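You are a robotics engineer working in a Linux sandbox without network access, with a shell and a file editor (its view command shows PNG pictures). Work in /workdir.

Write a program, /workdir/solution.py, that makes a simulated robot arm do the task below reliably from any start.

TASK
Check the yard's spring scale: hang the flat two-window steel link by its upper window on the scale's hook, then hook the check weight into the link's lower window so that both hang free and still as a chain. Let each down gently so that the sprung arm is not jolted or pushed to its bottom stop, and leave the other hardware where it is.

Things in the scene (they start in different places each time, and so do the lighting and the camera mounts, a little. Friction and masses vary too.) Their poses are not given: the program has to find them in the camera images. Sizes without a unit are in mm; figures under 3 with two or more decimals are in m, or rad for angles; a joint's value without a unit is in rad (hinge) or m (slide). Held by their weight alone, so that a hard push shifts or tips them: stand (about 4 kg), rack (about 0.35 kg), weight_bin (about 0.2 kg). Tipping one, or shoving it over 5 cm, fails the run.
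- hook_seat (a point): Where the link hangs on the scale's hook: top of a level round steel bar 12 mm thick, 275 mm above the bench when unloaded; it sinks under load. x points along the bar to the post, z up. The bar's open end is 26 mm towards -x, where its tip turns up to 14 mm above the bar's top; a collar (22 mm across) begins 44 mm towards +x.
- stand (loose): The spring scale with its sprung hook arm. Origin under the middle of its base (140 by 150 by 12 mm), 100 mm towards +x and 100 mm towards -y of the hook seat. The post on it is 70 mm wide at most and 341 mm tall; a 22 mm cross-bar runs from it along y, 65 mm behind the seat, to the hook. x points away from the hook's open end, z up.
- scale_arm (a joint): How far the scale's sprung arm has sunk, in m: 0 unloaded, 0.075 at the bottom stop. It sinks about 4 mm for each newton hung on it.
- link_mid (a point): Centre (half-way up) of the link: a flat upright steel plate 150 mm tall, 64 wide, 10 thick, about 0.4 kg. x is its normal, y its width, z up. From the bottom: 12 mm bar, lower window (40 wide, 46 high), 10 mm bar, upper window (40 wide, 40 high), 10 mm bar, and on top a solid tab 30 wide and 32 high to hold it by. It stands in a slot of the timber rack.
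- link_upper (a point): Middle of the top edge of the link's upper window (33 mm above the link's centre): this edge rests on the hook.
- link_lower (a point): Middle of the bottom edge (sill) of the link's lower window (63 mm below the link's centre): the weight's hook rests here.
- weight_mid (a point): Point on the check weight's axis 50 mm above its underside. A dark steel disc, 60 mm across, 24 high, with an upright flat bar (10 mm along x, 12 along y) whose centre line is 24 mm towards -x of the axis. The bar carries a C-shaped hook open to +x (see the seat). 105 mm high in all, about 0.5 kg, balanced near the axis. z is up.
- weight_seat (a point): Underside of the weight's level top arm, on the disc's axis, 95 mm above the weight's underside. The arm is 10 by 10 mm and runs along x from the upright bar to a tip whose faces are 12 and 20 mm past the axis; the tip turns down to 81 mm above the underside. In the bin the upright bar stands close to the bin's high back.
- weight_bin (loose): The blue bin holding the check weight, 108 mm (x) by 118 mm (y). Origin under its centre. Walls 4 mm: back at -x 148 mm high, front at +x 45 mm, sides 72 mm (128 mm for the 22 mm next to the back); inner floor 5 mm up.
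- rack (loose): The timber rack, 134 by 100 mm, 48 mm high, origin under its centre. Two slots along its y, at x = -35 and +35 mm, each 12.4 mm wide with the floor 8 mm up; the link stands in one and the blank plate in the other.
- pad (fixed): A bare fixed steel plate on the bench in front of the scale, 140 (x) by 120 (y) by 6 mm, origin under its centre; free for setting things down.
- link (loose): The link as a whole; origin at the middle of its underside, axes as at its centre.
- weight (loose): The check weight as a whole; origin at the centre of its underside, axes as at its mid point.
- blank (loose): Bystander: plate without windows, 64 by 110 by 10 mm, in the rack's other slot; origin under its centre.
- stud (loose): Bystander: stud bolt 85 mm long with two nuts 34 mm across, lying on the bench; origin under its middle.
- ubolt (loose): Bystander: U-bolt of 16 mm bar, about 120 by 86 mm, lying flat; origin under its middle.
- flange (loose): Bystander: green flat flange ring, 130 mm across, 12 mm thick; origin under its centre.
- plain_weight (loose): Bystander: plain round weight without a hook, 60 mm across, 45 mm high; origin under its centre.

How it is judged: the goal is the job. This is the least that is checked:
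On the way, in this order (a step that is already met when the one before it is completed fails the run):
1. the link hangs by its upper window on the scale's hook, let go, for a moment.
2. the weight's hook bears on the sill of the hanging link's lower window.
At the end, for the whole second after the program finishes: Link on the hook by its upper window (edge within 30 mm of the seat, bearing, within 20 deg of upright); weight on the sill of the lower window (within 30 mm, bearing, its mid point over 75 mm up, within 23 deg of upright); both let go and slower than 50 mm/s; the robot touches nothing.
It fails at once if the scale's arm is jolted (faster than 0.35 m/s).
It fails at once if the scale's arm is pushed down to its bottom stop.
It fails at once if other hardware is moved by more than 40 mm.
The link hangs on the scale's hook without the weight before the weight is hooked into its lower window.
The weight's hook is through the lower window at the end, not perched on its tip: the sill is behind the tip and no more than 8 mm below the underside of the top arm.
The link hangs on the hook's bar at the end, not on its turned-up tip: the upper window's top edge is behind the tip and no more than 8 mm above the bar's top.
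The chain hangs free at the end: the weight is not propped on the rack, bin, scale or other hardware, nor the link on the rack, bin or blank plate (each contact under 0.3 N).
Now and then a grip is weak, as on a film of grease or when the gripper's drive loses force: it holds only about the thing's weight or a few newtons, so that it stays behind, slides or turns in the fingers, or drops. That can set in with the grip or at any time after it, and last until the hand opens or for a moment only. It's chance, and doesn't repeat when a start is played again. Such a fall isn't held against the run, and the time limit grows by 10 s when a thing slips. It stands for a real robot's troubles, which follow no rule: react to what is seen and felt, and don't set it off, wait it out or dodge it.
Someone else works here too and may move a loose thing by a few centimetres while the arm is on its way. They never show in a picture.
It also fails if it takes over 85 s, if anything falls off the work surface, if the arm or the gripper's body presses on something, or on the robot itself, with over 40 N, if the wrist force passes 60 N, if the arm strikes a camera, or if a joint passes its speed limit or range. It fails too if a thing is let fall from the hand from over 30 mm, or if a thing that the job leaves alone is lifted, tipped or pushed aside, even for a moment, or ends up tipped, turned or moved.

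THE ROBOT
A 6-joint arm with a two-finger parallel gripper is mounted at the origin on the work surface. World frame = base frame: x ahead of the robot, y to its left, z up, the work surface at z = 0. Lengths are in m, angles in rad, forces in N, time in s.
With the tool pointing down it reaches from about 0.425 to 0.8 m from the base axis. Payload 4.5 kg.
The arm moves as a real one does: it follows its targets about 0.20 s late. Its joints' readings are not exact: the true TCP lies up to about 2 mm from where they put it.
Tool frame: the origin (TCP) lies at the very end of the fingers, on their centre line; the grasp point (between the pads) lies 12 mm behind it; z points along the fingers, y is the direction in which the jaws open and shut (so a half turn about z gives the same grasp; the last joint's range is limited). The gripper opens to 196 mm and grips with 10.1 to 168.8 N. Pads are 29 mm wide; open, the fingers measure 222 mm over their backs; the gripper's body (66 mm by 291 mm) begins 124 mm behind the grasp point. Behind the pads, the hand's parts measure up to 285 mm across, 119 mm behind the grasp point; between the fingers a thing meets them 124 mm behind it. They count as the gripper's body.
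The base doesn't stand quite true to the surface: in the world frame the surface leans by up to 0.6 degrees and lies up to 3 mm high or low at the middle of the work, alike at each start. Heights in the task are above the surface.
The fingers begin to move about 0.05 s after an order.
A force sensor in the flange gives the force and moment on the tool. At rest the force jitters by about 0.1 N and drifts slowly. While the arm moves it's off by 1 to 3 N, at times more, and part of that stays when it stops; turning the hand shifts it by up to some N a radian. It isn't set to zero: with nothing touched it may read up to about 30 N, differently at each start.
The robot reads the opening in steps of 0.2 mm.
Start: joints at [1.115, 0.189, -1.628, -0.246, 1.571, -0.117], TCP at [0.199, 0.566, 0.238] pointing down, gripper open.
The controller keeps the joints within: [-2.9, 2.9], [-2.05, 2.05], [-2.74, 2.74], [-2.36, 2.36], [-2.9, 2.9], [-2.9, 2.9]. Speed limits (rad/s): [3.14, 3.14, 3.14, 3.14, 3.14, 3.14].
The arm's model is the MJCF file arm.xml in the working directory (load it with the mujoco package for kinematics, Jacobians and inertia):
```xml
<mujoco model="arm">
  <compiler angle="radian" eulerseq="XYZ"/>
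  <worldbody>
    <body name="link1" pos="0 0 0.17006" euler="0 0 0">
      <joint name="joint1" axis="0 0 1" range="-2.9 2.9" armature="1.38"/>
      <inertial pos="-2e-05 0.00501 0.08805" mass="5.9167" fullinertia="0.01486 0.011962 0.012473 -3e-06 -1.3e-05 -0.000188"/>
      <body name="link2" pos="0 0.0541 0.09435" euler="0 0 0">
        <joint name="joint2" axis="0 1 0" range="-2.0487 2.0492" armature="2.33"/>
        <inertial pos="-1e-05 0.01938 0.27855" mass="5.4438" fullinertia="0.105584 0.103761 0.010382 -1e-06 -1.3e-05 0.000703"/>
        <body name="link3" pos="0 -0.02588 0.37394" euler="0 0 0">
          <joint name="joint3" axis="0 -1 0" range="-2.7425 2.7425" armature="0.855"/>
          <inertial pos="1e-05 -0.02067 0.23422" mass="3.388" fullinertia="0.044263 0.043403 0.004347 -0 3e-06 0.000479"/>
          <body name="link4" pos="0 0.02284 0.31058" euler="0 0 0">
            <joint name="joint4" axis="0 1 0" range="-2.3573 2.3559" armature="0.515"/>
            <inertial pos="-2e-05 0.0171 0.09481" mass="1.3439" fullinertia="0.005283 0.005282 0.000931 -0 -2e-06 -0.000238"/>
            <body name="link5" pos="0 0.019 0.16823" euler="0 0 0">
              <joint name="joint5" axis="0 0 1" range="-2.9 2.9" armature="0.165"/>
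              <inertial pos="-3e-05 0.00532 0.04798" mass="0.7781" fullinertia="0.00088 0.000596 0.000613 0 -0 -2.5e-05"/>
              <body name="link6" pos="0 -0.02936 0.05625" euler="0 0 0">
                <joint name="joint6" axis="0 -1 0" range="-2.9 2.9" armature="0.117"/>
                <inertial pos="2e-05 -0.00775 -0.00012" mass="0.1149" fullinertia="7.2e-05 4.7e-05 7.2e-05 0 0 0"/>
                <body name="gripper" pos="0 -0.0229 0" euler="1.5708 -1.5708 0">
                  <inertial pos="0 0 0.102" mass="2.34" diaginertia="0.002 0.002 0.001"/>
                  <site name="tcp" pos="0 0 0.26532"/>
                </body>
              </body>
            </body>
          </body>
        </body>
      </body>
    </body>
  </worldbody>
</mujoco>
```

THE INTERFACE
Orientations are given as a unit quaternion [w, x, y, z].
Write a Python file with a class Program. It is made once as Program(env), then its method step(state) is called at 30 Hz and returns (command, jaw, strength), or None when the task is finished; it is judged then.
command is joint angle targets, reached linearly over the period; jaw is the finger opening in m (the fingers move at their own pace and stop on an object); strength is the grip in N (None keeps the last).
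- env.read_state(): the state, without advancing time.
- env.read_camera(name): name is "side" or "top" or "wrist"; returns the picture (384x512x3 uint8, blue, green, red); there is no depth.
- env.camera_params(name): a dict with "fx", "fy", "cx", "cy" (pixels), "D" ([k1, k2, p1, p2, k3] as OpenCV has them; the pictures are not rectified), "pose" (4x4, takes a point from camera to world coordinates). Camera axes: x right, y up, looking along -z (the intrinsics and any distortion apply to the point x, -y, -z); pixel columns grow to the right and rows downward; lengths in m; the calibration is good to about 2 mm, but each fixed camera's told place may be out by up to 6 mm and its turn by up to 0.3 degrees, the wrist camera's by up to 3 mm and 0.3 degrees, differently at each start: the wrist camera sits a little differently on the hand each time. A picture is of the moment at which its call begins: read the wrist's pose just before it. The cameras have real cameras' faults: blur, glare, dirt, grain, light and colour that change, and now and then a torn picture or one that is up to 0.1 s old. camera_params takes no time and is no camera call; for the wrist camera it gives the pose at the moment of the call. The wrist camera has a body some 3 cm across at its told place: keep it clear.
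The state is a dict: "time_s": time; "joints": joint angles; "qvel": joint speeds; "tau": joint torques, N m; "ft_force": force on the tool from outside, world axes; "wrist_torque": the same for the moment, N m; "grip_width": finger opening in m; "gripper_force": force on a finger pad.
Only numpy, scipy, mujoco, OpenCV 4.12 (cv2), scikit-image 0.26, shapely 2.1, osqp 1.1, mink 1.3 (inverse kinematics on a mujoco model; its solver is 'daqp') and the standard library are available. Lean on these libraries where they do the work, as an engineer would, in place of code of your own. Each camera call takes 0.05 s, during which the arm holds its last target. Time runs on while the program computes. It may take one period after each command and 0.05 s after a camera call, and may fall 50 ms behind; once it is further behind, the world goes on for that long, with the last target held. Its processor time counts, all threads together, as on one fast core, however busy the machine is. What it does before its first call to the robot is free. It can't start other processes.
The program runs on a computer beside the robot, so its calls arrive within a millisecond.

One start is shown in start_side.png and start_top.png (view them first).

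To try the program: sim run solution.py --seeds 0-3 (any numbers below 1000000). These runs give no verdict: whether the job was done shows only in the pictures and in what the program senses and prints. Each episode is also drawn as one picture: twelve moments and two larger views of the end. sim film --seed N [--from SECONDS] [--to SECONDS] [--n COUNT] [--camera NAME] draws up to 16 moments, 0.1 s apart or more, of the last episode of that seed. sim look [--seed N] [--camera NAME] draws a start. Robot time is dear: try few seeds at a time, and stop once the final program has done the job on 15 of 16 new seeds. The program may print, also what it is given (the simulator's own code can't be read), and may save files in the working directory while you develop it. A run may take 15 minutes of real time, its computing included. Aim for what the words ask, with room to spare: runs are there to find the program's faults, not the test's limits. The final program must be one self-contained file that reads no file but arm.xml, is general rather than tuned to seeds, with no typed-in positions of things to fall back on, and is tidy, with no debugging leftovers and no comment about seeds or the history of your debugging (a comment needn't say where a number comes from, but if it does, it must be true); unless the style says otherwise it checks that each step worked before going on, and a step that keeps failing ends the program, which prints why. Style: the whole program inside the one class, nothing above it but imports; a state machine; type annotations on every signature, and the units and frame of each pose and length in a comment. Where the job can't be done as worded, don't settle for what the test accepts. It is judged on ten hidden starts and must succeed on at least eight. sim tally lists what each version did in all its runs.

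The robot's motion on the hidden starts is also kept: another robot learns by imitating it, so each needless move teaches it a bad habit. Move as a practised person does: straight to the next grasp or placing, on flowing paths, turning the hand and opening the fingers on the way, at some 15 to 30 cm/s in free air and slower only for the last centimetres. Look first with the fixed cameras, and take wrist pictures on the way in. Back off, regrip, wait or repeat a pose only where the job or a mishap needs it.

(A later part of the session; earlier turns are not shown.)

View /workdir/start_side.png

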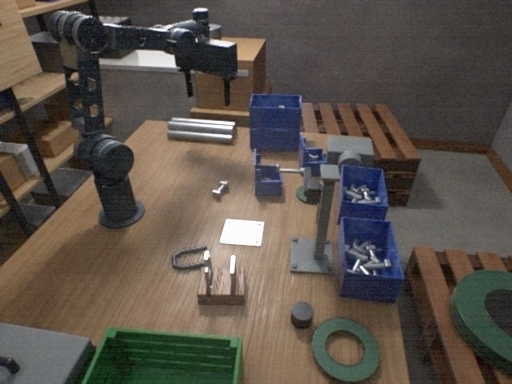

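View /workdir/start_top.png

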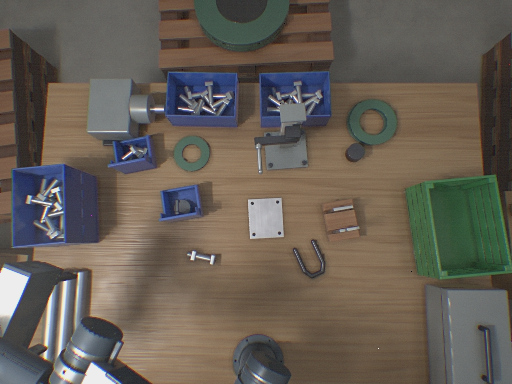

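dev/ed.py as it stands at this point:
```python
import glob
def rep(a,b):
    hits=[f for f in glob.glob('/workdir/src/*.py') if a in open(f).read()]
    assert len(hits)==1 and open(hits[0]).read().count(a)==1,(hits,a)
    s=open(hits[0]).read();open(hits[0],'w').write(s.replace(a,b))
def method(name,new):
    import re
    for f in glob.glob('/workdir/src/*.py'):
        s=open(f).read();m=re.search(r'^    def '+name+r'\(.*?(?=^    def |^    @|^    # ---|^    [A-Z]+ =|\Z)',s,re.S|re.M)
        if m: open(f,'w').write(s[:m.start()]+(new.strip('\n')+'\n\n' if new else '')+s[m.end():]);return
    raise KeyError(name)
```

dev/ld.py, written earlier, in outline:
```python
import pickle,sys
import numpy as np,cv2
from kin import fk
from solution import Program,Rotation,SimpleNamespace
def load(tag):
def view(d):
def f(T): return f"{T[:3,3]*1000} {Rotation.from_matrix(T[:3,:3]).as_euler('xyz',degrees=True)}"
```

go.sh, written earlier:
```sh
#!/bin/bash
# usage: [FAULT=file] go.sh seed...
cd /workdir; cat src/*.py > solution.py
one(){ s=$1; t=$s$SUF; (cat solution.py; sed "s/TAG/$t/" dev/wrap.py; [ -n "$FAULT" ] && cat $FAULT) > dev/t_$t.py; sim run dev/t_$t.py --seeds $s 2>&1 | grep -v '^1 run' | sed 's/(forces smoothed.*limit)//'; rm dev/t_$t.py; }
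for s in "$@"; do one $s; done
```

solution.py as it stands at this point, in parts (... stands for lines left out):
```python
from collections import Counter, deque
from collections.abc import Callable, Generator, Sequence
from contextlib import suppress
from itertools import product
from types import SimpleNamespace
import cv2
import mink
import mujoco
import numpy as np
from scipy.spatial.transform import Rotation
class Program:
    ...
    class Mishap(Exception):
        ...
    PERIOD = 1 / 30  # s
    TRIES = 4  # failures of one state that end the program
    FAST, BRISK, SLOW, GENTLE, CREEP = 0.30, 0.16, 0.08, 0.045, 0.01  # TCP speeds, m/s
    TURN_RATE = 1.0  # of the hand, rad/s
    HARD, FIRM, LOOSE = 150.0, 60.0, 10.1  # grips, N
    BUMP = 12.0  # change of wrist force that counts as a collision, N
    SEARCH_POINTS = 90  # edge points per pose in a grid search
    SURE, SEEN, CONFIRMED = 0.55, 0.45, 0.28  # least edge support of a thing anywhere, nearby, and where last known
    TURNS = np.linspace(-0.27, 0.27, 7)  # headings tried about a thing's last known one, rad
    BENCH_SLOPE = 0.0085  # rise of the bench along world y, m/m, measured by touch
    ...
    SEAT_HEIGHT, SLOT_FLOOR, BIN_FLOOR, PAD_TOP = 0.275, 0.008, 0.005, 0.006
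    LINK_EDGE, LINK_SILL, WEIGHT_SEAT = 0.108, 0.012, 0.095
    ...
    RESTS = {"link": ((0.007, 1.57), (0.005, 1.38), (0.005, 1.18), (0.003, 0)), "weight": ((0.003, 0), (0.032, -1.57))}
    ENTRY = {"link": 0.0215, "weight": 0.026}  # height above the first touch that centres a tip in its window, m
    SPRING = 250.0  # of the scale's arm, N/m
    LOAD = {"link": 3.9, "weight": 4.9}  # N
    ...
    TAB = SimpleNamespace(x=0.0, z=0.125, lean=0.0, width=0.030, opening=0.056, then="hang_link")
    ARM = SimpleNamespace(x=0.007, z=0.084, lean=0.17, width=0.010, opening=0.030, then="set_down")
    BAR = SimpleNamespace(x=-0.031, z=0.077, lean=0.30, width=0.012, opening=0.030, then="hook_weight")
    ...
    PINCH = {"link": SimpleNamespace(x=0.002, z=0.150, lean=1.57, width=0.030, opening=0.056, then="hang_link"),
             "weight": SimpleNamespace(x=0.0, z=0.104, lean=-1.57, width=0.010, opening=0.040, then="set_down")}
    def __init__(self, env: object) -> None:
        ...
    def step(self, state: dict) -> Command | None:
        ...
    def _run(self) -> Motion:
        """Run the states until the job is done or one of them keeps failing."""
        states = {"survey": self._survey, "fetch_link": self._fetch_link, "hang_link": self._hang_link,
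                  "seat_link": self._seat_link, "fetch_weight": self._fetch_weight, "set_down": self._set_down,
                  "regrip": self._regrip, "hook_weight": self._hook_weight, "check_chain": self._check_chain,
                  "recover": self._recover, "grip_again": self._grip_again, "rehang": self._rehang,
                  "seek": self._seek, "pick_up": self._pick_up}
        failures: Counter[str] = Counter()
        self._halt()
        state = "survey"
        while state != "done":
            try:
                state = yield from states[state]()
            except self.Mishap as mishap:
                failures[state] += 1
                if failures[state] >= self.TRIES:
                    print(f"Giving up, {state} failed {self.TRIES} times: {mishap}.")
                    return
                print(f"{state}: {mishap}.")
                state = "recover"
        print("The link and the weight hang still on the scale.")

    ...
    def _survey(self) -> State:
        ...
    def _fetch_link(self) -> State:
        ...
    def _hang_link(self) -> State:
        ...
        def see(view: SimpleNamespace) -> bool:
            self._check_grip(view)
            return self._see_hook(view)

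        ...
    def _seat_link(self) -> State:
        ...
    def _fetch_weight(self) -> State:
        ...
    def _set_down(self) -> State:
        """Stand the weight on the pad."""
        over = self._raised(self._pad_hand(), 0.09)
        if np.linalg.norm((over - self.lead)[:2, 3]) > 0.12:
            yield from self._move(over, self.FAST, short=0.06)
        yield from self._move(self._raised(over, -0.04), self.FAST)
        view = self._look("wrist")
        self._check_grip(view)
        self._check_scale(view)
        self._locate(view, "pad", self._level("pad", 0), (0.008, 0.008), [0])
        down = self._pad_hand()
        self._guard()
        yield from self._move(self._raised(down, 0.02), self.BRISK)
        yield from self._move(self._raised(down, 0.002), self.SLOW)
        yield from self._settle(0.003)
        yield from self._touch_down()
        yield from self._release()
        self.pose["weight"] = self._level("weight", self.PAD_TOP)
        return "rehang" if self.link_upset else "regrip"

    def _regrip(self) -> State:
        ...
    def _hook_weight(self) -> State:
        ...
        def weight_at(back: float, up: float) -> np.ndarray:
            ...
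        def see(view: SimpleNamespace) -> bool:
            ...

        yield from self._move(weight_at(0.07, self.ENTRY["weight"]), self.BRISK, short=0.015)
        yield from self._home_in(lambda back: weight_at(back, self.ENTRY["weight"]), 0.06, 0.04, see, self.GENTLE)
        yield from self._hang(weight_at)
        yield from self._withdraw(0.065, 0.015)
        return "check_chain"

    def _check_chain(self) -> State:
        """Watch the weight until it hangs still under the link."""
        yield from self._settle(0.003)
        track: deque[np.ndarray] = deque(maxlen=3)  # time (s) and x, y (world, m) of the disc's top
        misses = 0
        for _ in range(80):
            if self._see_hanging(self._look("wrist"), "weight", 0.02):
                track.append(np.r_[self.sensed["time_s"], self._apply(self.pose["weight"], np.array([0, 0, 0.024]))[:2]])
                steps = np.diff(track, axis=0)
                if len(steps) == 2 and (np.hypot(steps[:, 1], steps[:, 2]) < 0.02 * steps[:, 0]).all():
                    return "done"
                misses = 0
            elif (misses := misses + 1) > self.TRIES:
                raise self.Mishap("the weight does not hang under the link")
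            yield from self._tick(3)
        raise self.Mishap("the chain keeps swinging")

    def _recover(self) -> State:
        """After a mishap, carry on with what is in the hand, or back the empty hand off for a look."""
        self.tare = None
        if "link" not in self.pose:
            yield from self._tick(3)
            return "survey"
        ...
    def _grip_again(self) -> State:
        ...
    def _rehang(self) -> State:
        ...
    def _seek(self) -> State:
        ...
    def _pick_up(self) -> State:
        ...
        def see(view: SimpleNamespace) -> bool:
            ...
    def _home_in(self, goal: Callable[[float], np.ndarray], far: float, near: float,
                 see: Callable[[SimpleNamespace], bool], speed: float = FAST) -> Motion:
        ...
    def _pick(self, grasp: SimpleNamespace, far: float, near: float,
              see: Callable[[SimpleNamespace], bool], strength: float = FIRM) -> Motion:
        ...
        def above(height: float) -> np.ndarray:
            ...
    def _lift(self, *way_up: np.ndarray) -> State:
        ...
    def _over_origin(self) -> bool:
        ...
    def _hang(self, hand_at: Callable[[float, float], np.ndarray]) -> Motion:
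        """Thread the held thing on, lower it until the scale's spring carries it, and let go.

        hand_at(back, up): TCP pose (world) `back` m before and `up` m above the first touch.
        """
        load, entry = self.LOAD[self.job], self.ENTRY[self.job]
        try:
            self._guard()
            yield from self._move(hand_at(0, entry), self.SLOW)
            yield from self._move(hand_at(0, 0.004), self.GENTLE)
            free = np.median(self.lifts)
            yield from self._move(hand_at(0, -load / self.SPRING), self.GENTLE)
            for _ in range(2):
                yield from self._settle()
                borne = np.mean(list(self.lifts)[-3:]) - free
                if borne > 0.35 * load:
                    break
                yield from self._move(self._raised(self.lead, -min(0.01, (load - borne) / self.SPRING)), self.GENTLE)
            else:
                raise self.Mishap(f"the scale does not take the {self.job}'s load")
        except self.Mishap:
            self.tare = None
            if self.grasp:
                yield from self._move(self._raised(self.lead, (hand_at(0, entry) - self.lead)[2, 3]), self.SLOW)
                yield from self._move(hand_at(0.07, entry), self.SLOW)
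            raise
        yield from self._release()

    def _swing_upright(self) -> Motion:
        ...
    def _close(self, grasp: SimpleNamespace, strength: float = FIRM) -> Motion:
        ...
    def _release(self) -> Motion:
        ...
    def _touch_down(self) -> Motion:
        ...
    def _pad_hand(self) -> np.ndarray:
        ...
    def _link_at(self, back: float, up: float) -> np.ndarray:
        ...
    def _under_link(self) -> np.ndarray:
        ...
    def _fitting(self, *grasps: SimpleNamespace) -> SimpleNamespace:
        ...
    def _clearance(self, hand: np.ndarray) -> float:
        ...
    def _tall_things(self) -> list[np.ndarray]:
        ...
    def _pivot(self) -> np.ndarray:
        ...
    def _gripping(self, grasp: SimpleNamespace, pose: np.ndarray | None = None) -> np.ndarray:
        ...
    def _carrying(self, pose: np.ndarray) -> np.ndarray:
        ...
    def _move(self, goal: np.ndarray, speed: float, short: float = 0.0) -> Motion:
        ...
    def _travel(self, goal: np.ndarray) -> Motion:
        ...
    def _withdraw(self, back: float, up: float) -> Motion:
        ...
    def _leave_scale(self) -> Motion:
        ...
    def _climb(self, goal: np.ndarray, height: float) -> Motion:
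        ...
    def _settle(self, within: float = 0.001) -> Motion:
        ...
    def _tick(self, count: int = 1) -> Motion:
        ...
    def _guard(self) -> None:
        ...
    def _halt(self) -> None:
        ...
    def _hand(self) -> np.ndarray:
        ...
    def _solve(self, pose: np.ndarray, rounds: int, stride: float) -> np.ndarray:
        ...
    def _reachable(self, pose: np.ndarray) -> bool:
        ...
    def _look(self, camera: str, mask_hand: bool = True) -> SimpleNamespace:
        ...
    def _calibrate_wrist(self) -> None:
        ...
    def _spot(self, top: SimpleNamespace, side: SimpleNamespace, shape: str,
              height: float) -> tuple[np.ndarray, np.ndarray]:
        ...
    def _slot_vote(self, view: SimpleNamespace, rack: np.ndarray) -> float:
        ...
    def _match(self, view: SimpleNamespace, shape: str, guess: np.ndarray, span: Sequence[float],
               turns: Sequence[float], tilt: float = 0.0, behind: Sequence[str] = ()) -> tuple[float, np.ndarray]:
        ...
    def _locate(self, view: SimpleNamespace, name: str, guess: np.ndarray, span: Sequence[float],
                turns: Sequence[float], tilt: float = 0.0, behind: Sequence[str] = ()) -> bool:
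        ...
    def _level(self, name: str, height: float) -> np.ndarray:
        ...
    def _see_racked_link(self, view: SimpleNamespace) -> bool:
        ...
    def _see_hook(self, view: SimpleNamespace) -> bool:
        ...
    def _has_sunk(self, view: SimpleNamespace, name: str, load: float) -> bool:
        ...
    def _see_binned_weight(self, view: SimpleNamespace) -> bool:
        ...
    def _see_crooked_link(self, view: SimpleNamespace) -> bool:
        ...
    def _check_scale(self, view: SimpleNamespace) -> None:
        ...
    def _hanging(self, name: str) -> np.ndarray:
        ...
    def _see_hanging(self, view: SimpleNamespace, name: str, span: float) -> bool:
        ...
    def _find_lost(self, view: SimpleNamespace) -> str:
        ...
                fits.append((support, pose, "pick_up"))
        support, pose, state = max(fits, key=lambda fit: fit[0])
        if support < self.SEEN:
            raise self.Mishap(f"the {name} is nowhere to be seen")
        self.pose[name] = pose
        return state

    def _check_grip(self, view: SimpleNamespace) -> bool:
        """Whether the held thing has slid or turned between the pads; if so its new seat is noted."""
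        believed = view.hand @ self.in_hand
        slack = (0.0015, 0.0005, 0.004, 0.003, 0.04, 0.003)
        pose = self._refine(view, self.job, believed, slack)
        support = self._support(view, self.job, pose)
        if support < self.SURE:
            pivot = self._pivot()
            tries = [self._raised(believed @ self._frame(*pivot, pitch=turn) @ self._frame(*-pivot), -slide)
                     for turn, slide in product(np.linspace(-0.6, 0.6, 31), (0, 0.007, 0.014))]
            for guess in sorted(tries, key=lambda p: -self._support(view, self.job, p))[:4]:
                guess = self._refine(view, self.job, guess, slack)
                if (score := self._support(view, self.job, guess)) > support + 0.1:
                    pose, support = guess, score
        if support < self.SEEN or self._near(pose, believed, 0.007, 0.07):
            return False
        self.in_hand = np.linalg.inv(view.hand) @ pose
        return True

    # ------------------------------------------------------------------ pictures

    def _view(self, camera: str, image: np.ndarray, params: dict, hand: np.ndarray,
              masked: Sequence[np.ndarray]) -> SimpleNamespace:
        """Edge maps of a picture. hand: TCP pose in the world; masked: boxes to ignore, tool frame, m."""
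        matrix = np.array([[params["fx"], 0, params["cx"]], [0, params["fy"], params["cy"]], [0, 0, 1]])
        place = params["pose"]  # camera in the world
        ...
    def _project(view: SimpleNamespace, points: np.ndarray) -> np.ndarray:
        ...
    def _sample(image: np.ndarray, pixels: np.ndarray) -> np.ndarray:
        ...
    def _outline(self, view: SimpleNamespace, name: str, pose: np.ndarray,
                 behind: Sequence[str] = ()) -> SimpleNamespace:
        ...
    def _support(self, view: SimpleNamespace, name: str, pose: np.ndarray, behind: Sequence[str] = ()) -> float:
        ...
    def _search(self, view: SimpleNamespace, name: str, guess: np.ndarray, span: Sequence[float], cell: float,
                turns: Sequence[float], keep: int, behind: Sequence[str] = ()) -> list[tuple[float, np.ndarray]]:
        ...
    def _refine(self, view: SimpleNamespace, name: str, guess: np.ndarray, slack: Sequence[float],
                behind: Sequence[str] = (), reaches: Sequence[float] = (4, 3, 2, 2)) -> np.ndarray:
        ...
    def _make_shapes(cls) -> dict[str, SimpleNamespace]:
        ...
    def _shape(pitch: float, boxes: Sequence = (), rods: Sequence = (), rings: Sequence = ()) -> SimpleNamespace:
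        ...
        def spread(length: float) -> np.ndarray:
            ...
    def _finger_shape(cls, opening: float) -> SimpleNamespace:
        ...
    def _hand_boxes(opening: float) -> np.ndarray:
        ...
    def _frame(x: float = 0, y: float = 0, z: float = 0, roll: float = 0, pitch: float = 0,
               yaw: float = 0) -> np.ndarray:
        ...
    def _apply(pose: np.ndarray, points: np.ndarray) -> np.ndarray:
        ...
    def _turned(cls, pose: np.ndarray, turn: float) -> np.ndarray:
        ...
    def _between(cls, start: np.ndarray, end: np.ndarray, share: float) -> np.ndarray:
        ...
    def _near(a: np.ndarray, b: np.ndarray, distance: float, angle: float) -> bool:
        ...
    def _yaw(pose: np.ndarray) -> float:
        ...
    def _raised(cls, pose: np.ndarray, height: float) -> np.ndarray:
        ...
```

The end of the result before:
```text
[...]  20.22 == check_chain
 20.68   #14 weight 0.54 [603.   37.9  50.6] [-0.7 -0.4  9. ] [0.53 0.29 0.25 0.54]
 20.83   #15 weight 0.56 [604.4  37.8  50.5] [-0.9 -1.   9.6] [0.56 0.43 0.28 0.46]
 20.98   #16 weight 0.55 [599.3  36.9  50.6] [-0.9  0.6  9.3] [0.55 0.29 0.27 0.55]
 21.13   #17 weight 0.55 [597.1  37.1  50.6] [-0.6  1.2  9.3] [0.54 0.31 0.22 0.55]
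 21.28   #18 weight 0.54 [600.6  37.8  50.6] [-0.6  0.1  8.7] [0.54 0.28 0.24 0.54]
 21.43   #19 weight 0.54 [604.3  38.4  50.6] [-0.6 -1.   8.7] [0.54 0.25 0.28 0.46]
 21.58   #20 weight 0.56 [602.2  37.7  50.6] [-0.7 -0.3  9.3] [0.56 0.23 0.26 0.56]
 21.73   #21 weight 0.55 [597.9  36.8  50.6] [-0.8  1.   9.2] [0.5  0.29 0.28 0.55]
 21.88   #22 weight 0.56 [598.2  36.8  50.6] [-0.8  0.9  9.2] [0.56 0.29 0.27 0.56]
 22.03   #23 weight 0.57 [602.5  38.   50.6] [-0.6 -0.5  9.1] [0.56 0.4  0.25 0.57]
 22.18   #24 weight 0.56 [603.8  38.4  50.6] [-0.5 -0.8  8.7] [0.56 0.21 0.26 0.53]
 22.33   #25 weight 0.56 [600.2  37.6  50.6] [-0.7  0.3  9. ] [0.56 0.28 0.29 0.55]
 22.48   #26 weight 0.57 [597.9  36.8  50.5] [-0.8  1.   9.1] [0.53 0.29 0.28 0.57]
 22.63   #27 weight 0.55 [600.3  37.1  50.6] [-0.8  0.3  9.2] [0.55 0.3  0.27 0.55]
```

```bash
cd /workdir; python dev/ld.py 8 tr 18.2 20.4 | sed -n '1~2p'; echo; python dev/ld.py 4 tr 19.3 20.6 | sed -n '1~3p'; python dev/ld.py 8 pics 11 12 13 15 17 19 21 24; sim film --seed 3 --from 18 --to 23 --n 12 --camera wrist
```

View /workdir/pics/a.png

```text
18.22 hook_weight [564.1  32.4 173. ] [548.   30.4 173.2] [-2.6  4.8 -2.5] [-12.5 128.9  -3.6] 11.4 60.0
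18.28 hook_weight [567.5  32.9 172.1] [553.   31.1 173.2] [-2.9  5.8 -2.4] [-13.7 129.3  -6.2] 11.4 60.0
18.35 hook_weight [569.3  33.1 170.2] [557.9  31.6 173.2] [-3.4  6.1 -1.7] [-13.2 126.1  -4.9] 11.4 60.0
18.42 hook_weight [569.8  33.1 167.5] [562.1  32.1 172.7] [-2.4  5.5 -1.2] [-11.4 112.   -5.5] 11.4 60.0
18.48 hook_weight [569.9  33.1 164.6] [565.   32.6 171.2] [-2.9  5.  -1.7] [-10.9 124.4  -5.4] 11.4 60.0
18.55 hook_weight [569.9  33.1 161.7] [567.1  32.9 169.5] [-2.3  5.5 -1.5] [-11.6 120.3  -5.5] 11.4 60.0
18.62 hook_weight [569.9  33.1 158.7] [568.6  33.  167.5] [-2.9  5.6 -2. ] [-10.5 136.9  -3.2] 11.4 60.0
18.68 hook_weight [569.9  33.1 155.8] [569.7  33.  165.5] [-2.1  6.  -2. ] [-13.  120.6  -5.1] 11.4 60.0
18.75 hook_weight [569.9  33.1 152.9] [570.   33.  162.8] [-3.   5.6 -1.7] [-13.1 129.3  -4.3] 11.4 60.0
18.82 hook_weight [569.9  33.1 149.9] [570.   33.  159.7] [-2.7  5.8 -1.8] [-12.4 132.5  -4.2] 11.4 60.0
18.88 hook_weight [569.9  33.1 147. ] [570.   33.1 156.7] [-2.4  5.7 -2.3] [-13.5 129.4  -5.2] 11.4 60.0
18.95 hook_weight [569.9  33.1 144. ] [570.1  33.1 153.8] [-2.6  5.9 -1.2] [ -8.8 111.3  -4. ] 11.4 60.0
19.02 hook_weight [569.9  33.1 141.1] [570.2  33.1 151.1] [-2.9  5.2 -0.6] [-11.7 116.1  -4.3] 11.4 60.0
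19.08 hook_weight [569.9  33.1 138.1] [570.2  33.  148.1] [-3.2  5.8  0.6] [-10.9 109.7  -3.7] 11.4 60.0
19.15 hook_weight [569.9  33.1 135.2] [570.3  33.1 145.3] [-3.3  5.5  0.7] [-10.7 103.2  -5.3] 11.4 60.0
19.22 hook_weight [569.8  33.1 132.3] [570.3  33.1 142.4] [-3.4  5.9  1.5] [-9.1 95.8 -5.7] 11.4 60.0
19.28 hook_weight [569.8  33.1 129.9] [570.4  33.  139.5] [-3.1  5.9  2.5] [-7.5 88.5 -6.8] 11.4 60.0
19.35 hook_weight [569.8  33.1 128.5] [570.3  33.1 136.6] [-2.8  5.2  3.6] [-6.4 80.8 -6.3] 11.4 60.0
19.42 hook_weight [569.8  33.1 127.9] [570.3  33.1 134. ] [-3.4  5.7  3.7] [-6.6 74.  -6.1] 11.4 60.0
19.48 hook_weight [569.8  33.1 127.8] [570.3  33.1 131.8] [-3.2  6.2  3.9] [-7.1 72.  -6. ] 11.4 60.0
19.55 hook_weight [569.8  33.1 127.8] [570.2  33.1 130.1] [-2.3  5.1  3.2] [-6.2 67.8 -6.1] 11.4 60.0
19.62 hook_weight [569.8  33.1 127.8] [570.1  33.1 129.2] [-3.5  6.7  4.2] [-5.9 65.8 -7.4] 11.4 60.0
19.68 hook_weight [569.8  33.1 127.8] [570.1  33.1 128.7] [-3.7  6.   4.5] [-6.3 65.4 -7.2] 11.4 60.0
19.75 hook_weight [569.8  33.1 127.8] [570.1  33.1 128.4] [-2.6  5.5  3.2] [-14.5  69.4  -6.8] 12.3 0.0
19.82 hook_weight [569.5  33.1 127.9] [569.7  33.1 127.9] [-3.1  5.7  2.1] [-7.1 85.2 -4.7] 22.0 0.0
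19.88 hook_weight [567.6  32.8 128.4] [569.7  33.2 127.7] [-3.2  5.8  2.4] [-8.6 83.  -5.5] 28.1 0.0
19.95 hook_weight [562.6  32.  129.6] [569.4  33.2 127.5] [-2.9  5.7  2.8] [-6.9 77.  -3.4] 29.6 0.0
20.02 hook_weight [554.7  30.7 131.5] [568.3  33.2 127.2] [-1.6  6.   1.3] [-4.5 74.4 -4.5] 29.9 0.0
20.08 hook_weight [545.1  29.3 133.8] [565.6  32.8 127.8] [-1.3  6.6  2.1] [-4.1 71.  -5.2] 29.9 0.0
20.15 hook_weight [535.3  27.8 136.1] [561.   31.9 129.4] [-1.7  5.8  1.8] [-5.4 72.1 -4.8] 30.1 0.0
20.22 check_chain [525.4  26.4 138.4] [554.2  30.8 131.4] [-1.4  6.5  1.5] [-7.2 74.3 -6.2] 30.1 0.0
20.28 check_chain [516.4  25.1 140.4] [546.1  29.4 133.5] [-2.1  5.7  2.7] [-6.5 76.6 -6.1] 30.1 0.0
20.35 check_chain [509.9  24.2 141.9] [537.2  28.1 135.8] [-1.9  4.9  1.8] [-7.1 81.9 -5.3] 30.1 0.0

19.32 hook_weight [584.7  56.8 147.5] [584.8  56.8 157.2] [-5.   3.8 -5.5] [ 21.2 138.7  -3.2] 11.4 60.0
19.42 hook_weight [584.7  56.8 143.1] [584.8  56.8 152.7] [-6.   3.9 -6.1] [ 21.2 137.6  -3.2] 11.4 60.0
19.52 hook_weight [584.7  56.8 138.6] [584.8  56.8 148.3] [-5.   4.4 -5.7] [ 22.7 136.1  -2.1] 11.4 60.0
19.62 hook_weight [584.7  56.8 134.2] [585.   56.8 144.1] [-5.2  4.4 -4.4] [ 20.5 122.9  -2.7] 11.4 60.0
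19.72 hook_weight [584.7  56.8 130.5] [585.   56.8 139.8] [-6.1  3.9 -3.3] [ 20.1 111.3  -2.4] 11.4 60.0
19.82 hook_weight [584.7  56.8 128.6] [585.1  56.8 135.7] [-6.   4.4 -2.5] [ 20.9 103.3  -4.3] 11.4 60.0
19.92 hook_weight [584.7  56.8 128.3] [585.   56.8 132.2] [-5.7  4.4 -1.6] [21.6 94.5 -2.3] 11.4 60.0
20.02 hook_weight [584.7  56.8 128.3] [585.   56.8 130.1] [-4.9  3.8 -2.5] [18.2 88.1 -2.4] 11.4 60.0
20.12 hook_weight [584.7  56.8 128.3] [584.9  56.8 129.2] [-5.6  4.3 -1.4] [19.7 85.9 -2.7] 11.4 60.0
20.22 hook_weight [584.6  56.8 128.3] [584.8  56.8 128.8] [-5.2  4.2 -1.9] [18.6 95.7 -3.3] 16.3 0.0
20.32 hook_weight [582.4  57.  128.9] [584.7  56.8 128.4] [-5.2  3.7 -1.9] [17.4 93.5 -2. ] 28.1 0.0
20.42 hook_weight [573.7  57.6 131. ] [583.9  56.8 127.9] [-4.2  4.1 -2.6] [19.6 86.7 -2.7] 29.7 0.0
20.52 hook_weight [559.7  58.6 134.2] [580.4  56.8 128.2] [-4.1  3.9 -2.7] [17.8 83.2 -4.2] 29.9 0.0
picture: /workdir/pics/part_0_3.png
```

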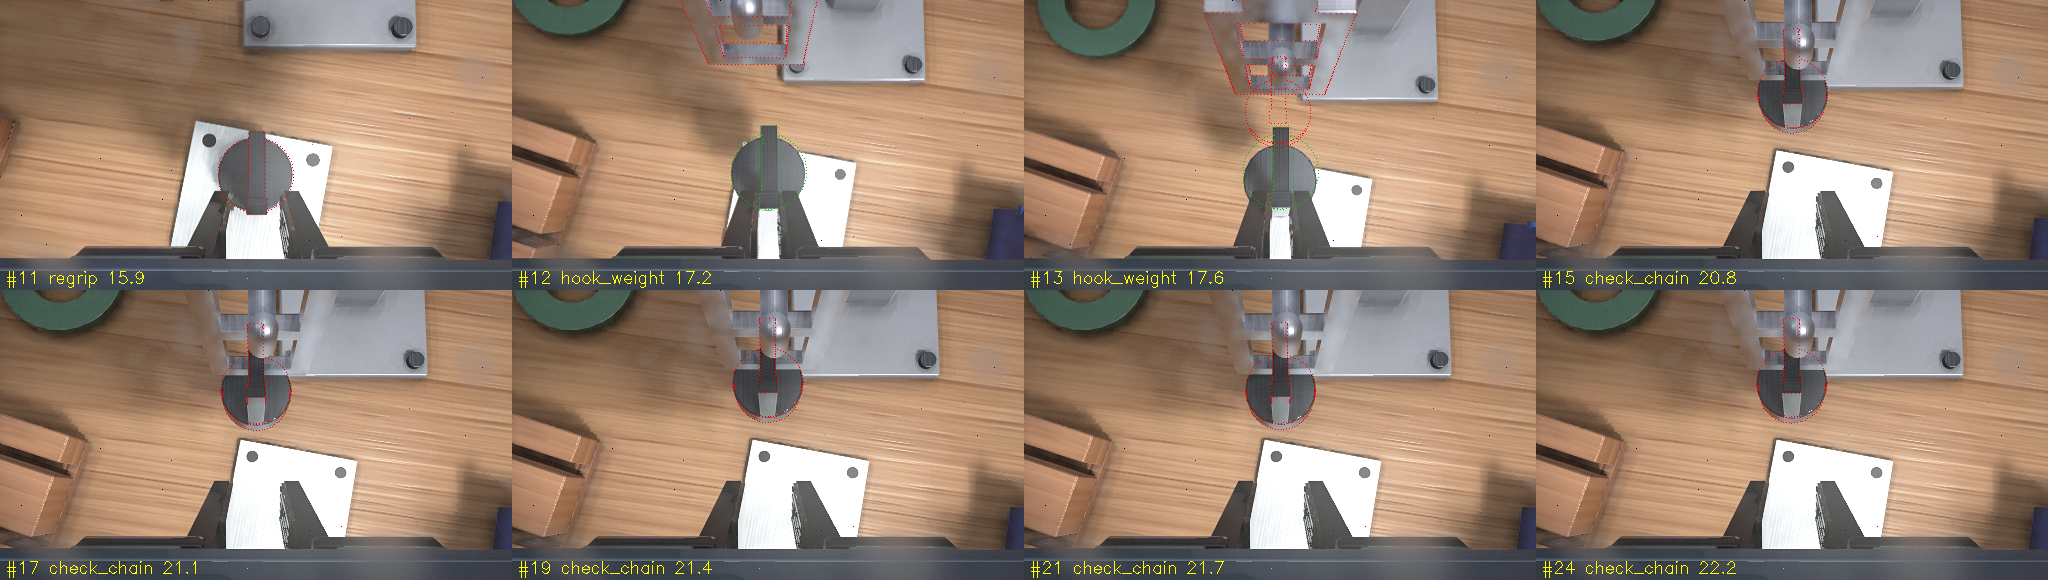

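```bash
cd /workdir/dev; python - <<'E'
from ed import *
method('_check_grip','''
    def _check_grip(self, view: SimpleNamespace) -> bool:
        """Whether the held thing has slid or turned between the pads; if so its new seat is noted."""
        believed, pivot = view.hand @ self.in_hand, self._pivot()
        slack = (0.0015, 0.0005, 0.004, 0.003, 0.04, 0.003)
        pose = self._refine(view, self.job, believed, slack)
        support = self._support(view, self.job, pose)
        for turns, slides in ((np.linspace(-0.16, 0.16, 9), [0.004]), (np.linspace(-0.6, 0.6, 31), [0, 0.008, 0.016])):
            tries = [self._raised(believed @ self._frame(*pivot, pitch=turn) @ self._frame(*-pivot), -slide)
                     for turn, slide in product(turns, slides)]
            for guess in sorted(tries, key=lambda p: -self._support(view, self.job, p))[:2 * len(slides)]:
                guess = self._refine(view, self.job, guess, slack)
                if (score := self._support(view, self.job, guess)) > support + 0.06:
                    pose, support = guess, score
            if support > self.SURE:
                break
        if support < self.SEEN or self._near(pose, believed, self.PLAY[self.job], 0.055):
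            return False
        self.in_hand = np.linalg.inv(view.hand) @ pose
        return True
''')
rep('''    SPRING =''','''    PLAY = {"link": 0.006, "weight": 0.009}  # slip in the fingers that the window still forgives, m
    SPRING =''')
rep('''                if borne > 0.35 * load:
                    break
                yield from self._move(self._raised(self.lead, -min(0.01, (load - borne) / self.SPRING)), self.GENTLE)''','''                if abs(borne - load) < 0.65 * load:
                    break
                trim = np.clip((borne - load) / self.SPRING, -0.01, 0.02)  # m
                yield from self._move(self._raised(self.lead, trim), self.GENTLE)''')
method('_check_chain','''
    def _check_chain(self) -> State:
        """See that the weight has drawn the link down, and watch it until it hangs still."""
        yield from self._settle(0.003)
        track: deque[np.ndarray] = deque(maxlen=4)  # of the disc's top over half a swing, world, m
        misses = 0
        for _ in range(150):
            view = self._look("wrist")
            if (track or self._has_sunk(view, "link", self.LOAD["weight"])) and self._see_hanging(view, "weight", 0.03):
                misses = 0
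                track.append(self._apply(self.pose["weight"], np.array([0, 0, 0.024])))
                if len(track) == track.maxlen and np.hypot(*np.ptp(track, axis=0)[:2]) < 0.004:
                    return "done"
            elif (misses := misses + 1) > 12:
                raise self.Mishap("the weight does not hang under the link")
            yield from self._tick(3)
        raise self.Mishap("the chain keeps swinging")
''')
E
cd ..; cat src/*.py > solution.py; cat > dev/t4.py <<'E'
from ld import *
import time
for s in sys.argv[1:]:
    for i,d in enumerate(load(s)[1]):
        if d['grasp'] and d['cam']=='wrist':
            v=view(d);p.job='link' if d['grasp']['width']>.02 else 'weight';b=v.hand@p.in_hand;t=time.time();r=p._check_grip(v);t=time.time()-t
            if r or t>.04:print(s,i,p.job,r,f(np.linalg.inv(b)@v.hand@p.in_hand),round(p._support(v,p.job,v.hand@p.in_hand),2),round(t,3))
print(t)
E
python dev/t4.py 0 2 3 4 6 7 8; python dev/ld.py 8 tr 17.1 17.7 | sed -n '1~2p'
cat > dev/f_link.py <<'E'

    def _hang_link(s):
        if not hasattr(s,'did'):
            s.did=1; pad=s.pose['pad']; yaw,pitch=YAW,PITCH
            yield from s._climb(s.lead,.27)
            T=s._frame(pad[0,3]+.01,pad[1,3],.009,0,pitch,yaw)
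            yield from s._move(s._carrying(s._raised(T,.13)),.3)
            yield from s._move(s._carrying(T),.15); yield from s._settle()
            yield from s._release(); s.jaw=.1; yield from s._tick(20)
            s.pose['link']=T; s.jaw=.056
            raise s.Mishap('INJECTED topple')
        return (yield from super()._hang_link())
E
sed 's/YAW,PITCH/1.2,0.15/' dev/f_link.py > /tmp/f.py; FAULT=/tmp/f.py SUF=a dev/go.sh 10; python dev/ld.py 10a log | cut -c1-150
```

```text
8 13 weight True [-8.9  0.4 -7. ] [-0.2  5.3  0. ] 0.84 0.012
0.012177467346191406
17.12 hook_weight [502.4  18.2 167.1] [496.7   8.4 147.3] [-2.9  6.9 -1.2] [ -8.1 128.5  -3.9] 11.4 60.0
17.18 hook_weight [504.5  19.4 169. ] [498.1  11.9 154.1] [-2.9  6.5 -0.5] [-5.6 87.9 -3.7] 11.6 38.4
17.30 hook_weight [506.9  20.7 170.7] [500.2  15.9 161.4] [-2.1  5.7 -2.9] [-5.2 94.  -4. ] 11.4 60.0
17.37 hook_weight [510.   22.  171.9] [501.9  17.5 164.4] [-3.1  5.7 -2.9] [-13.9 124.4  -3.3] 11.4 60.0
17.43 hook_weight [513.9  23.4 172.5] [503.9  18.8 166.8] [-3.1  5.7 -2.1] [-15.2 135.5  -3.6] 11.4 60.0
17.50 hook_weight [518.5  24.9 172.6] [506.5  20.1 169.2] [-4.2  4.3 -2.5] [-14.  139.2  -3.6] 11.4 60.0
17.57 hook_weight [523.2  26.3 172.5] [509.9  21.5 171.1] [-3.8  5.3 -1.6] [-13.1 132.6  -4.1] 11.4 60.0
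17.68 hook_weight [527.2  27.6 172.4] [516.5  24.  172.4] [-2.8  6.  -2.5] [-10.4 120.3  -3.9] 11.4 60.0
seed 10: ran (14.84 s, 1.59 s of it while the program computed)
  peaks : {'wrist_N': 5.85, 'joint_speed': 0.28}
  printed:
    hang_link: INJECTED topple.
    pick_up: the hand cannot get at the link.
    pick_up: the hand cannot get at the link.
    pick_up: the hand cannot get at the link.
    Giving up, pick_up failed 4 times: the hand cannot get at the link.
seed 10 drawn, picture: /workdir/pics/film_26_10.png
  0.00 == survey
  0.70 == fetch_link
  3.83   #3 link 0.70 [ 490.5 -259.2    5.6] [-0.3  0.5 10.5] [0.42 0.34 0.68 0.7 ]
  4.72   #4 link 0.72 [ 491.3 -258.5    5.6] [-0.  -0.   9.8] [0.72 0.45 0.3  0.72]
  6.33 == hang_link
  9.97 !! INJECTED topple
  9.97 == recover
 10.43 == seek
 11.47   #5 link 0.87 [485.9  38.    6.7] [31.7 88.9 99.8] [0.87 0.6  0.43 0.35]
 11.47 == pick_up
 11.47 !! the hand cannot get at the link
 11.47 == recover
 11.82 == seek
 12.45   #6 link 0.85 [485.8  37.5   7.2] [ 1.9 87.9 70. ] [0.85 0.62 0.45 0.85]
 12.45 == pick_up
 12.45 !! the hand cannot get at the link
 12.45 == recover
 12.79 == seek
 12.82   #7 link 0.86 [485.7  37.4   7.5] [ 1.1 87.6 69.1] [0.86 0.6  0.44 0.86]
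 12.82 == pick_up
 12.82 !! the hand cannot get at the link
 12.82 == recover
 13.18 == seek
 13.21   #8 link 0.85 [485.7  37.4   7.5] [ 1.9 87.5 69.9] [0.85 0.59 0.43 0.85]
 13.21 == pick_up
 13.21 !! the hand cannot get at the link
```

```bash
cd /workdir; cat > dev/cov.py <<'E'
from ld import *
from itertools import product
rng=np.random.default_rng(0);R=[]
for s in ('0','2','3','4','5','7','8','9','10a'):
    d=load(s)[1][5];view(d);p.job='link';p._halt()
    for k in range(14):
        a,b=p.pose['rack'][:2,3],(p.pose['hook']@p._frame(-.06))[:2,3];c=a+(b-a)*rng.uniform(.4,1.05)
        yaw=rng.choice([0,np.pi])+rng.normal(0,.5);T=p._frame(*c,.006,0,1.57,yaw)@p._frame(z=-.03);r=[]
        for z in(.15,.105):
          for lim in((0,.15,.3,-.15,-.3,.5,-.5),(.75,-.75)):
            ok=False
            for e,fl in product(lim,(0,1)):
                h=T@p._frame(.002-.0145*abs(np.sin(e)),0,z,np.pi,-1.57-e)@p._frame(yaw=np.pi*fl)
                if p._clearance(h)>.008 and p._reachable(h): ok=True;break
            r.append(ok)
        R.append(r)
R=np.array(R);print([round(R[:,:i].any(1).mean(),2) for i in(1,2,3,4)],R[:,[0,2]].any(1).mean())
E
python dev/cov.py; sed 's/YAW,PITCH/-0.5,-0.15/' dev/f_link.py | sed 's/pad\[0,3\]+.01/pad[0,3]+.05/' > /tmp/f.py;  sed 's/YAW,PITCH/-0.3,0.15/' dev/f_link.py | sed 's/pad\[0,3\]+.01/pad[0,3]-.05/' > /tmp/f.py; FAULT=/tmp/f.py SUF=a dev/go.sh 10; python dev/ld.py 10a log | cut -c1-150 | head -50; python dev/ld.py 10a pics 5 6 7 8 9 10 11 12
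```

View /workdir/pics/a.png

```text
[np.float64(0.83), np.float64(0.83), np.float64(0.88), np.float64(0.88)] 0.8809523809523809
seed 10: ran (48.49 s, 1.19 s of it while the program computed)
  peaks : {'wrist_N': 7.94, 'joint_speed': 0.62}
  printed:
    hang_link: INJECTED topple.
    hook_weight: the wrist camera does not show the target.
    The link and the weight hang still on the scale.
seed 10 drawn, picture: /workdir/pics/film_27_10.png
  0.00 == survey
  0.68 == fetch_link
  3.82   #3 link 0.70 [ 490.5 -259.1    5.6] [-0.2  0.5 10.5] [0.42 0.35 0.68 0.7 ]
  4.70   #4 link 0.72 [ 491.2 -258.6    5.6] [-0.  -0.   9.8] [0.72 0.45 0.27 0.72]
  6.32 == hang_link
  9.78 !! INJECTED topple
  9.78 == recover
 10.25 == seek
 11.28   #5 link 0.72 [432.9  21.4   7.6] [-61.7  87.1 -78. ] [0.72 0.45 0.3  0.5 ]
 11.28 == pick_up
 12.20   #6 link 0.74 [432.7  21.3   9.2] [-46.2  85.8 -62.5] [0.74 0.73 0.35 0.74]
 12.98   #7 link 0.61 [431.4  18.4   9. ] [-81.1  85.3 -96.8] [0.61 0.59 0.48 0.59]
 16.83   #8 grip True -0.07 [ 0.8 -0.   0.3] [-0.  -1.3 -0. ] [0.16 0.33 0.25 0.81] [-11.3   0.   -4.1] [0.  2.6 0. ]
 16.83 == hang_link
 17.52   #9 grip False 0.80 [-0.3 -0.  -0.7] [-0.  0.  0.] [0.4  0.2  0.85 0.8 ] 
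 17.52   #9 scale 0.73 [646.    3.3 274.5] [  0.    0.  -10.9] [0.73 0.7  0.57 0.7 ]
 17.52   #9 hook 0.10 [648.2   0.3 274.5] [  0.    0.  -10.9] [0.1  0.03]
 18.03   #10 grip True 0.62 [-0.2 -0.  -0.7] [-0.  0.  0.] [0.19 0.19 0.78 0.62] [ 5.4  0.  -4. ] [-0.  -2.1  0. ]
 18.03   #10 scale 0.63 [644.4   0.  274.5] [  0.    0.  -10.7] [0.63 0.45 0.37 0.51]
 18.03   #10 hook 0.67 [644.8  -0.1 273.7] [  0.    0.  -10.5] [0.67 0.67]
 18.15 == seat_link
 20.62   #11 hook 0.44 [641.6   1.3 273.9] [ -1.6   0.2 -11. ] [0.44 0.32]
 20.62   #11 hook 0.62 [643.9  -0.3 258.1] [ -0.7  -0.6 -10.8] [0.62 0.6 ]
 20.62 == fetch_weight
 21.70   #12 bin 0.78 [511.5 272.4   2.9] [ 0.   0.  15.3] [0.78 0.54 0.44 0.34]
 21.70   #12 weight 0.77 [497.5 260.1   7.2] [ 0.   0.  18.3] [0.77 0.29 0.72 0.19]
 22.78   #13 bin 0.76 [511.4 272.2   4.3] [ 0.   0.  14.6] [0.76 0.45 0.43 0.76]
 22.78   #13 weight 0.76 [498.3 260.    6.9] [ 0.   0.  19.6] [0.76 0.64 0.49 0.03]
 24.90 == set_down
 25.77   #14 grip False 0.94 [-0.1  0.4  1.2] [-0.   0.1  0. ] [0.05 0.06 0.92 0.92] 
 25.77   #14 base 0.37 [640.3   1.9 273.7] [  0.   0. -10.] [0.37 0.33]
 25.77   #14 base 0.36 [643.4  16.8 273.7] [  0.    0.  -10.1] [0.36 0.33 0.32 0.33]
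 25.77   #14 pad 0.98 [478.8  20.1   0.4] [0.  0.  5.5] [0.98 0.98]
 27.35 == regrip
 28.25   #15 weight 0.83 [511.5  23.5   5.6] [ 0.   0.  -9.8] [0.83 0.83]
 28.73 == hook_weight
 29.67   #16 grip False 0.91 [-0.8  0.8 -2.6] [ 0.   0.8 -0. ] [0.37 0.31 0.91 0.91] 
 29.67   #16 base 0.69 [643.9   2.4 272.6] [  0.    0.  -10.6] [0.69 0.68]
 29.67   #16 link 0.25 [640.9  17.8 149.9] [  0.5  -0.3 -20. ] [0.22 0.25 0.2  0.02]
 29.78   #17 grip False 0.93 [-0.8  0.7 -2.5] [ 0.   0.8 -0. ] [0.37 0.31 0.92 0.93] 
 29.78   #17 base 0.71 [644.1   2.3 272.5] [  0.    0.  -10.6] [0.71 0.7 ]
 29.78   #17 link 0.17 [640.8  18.1 150. ] [  0.4  -0.6 -19.7] [ 0.16  0.17  0.14 -0.02]
 29.90   #18 grip False 0.92 [-0.8  0.8 -2.4] [ 0.   0.8 -0. ] [0.36 0.31 0.92 0.93] 
 29.90   #18 base 0.68 [644.    2.7 272.7] [  0.    0.  -10.7] [0.68 0.64]
 29.90   #18 link 0.13 [640.2  17.2 150. ] [ -0.3  -0.6 -18.4] [ 0.09  0.08  0.13 -0.  ]
 30.02   #19 grip False 0.92 [-0.8  0.7 -2.4] [ 0.   0.8 -0. ] [0.36 0.29 0.91 0.92] 
 30.02   #19 base 0.65 [644.8   2.1 272.6] [  0.    0.  -10.4] [0.64 0.65]
 30.02   #19 link 0.13 [636.3   7.7 150.1] [  0.1  -0.5 -20.1] [0.13 0.1  0.08 0.02]
 30.13   #20 grip False 0.90 [-1.2  0.8 -1.8] [ 0.   1.1 -0. ] [0.36 0.29 0.89 0.9 ] 
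 30.13   #20 base 0.66 [643.    2.3 272.6] [  0.    0.  -10.3] [0.66 0.6 ]
```

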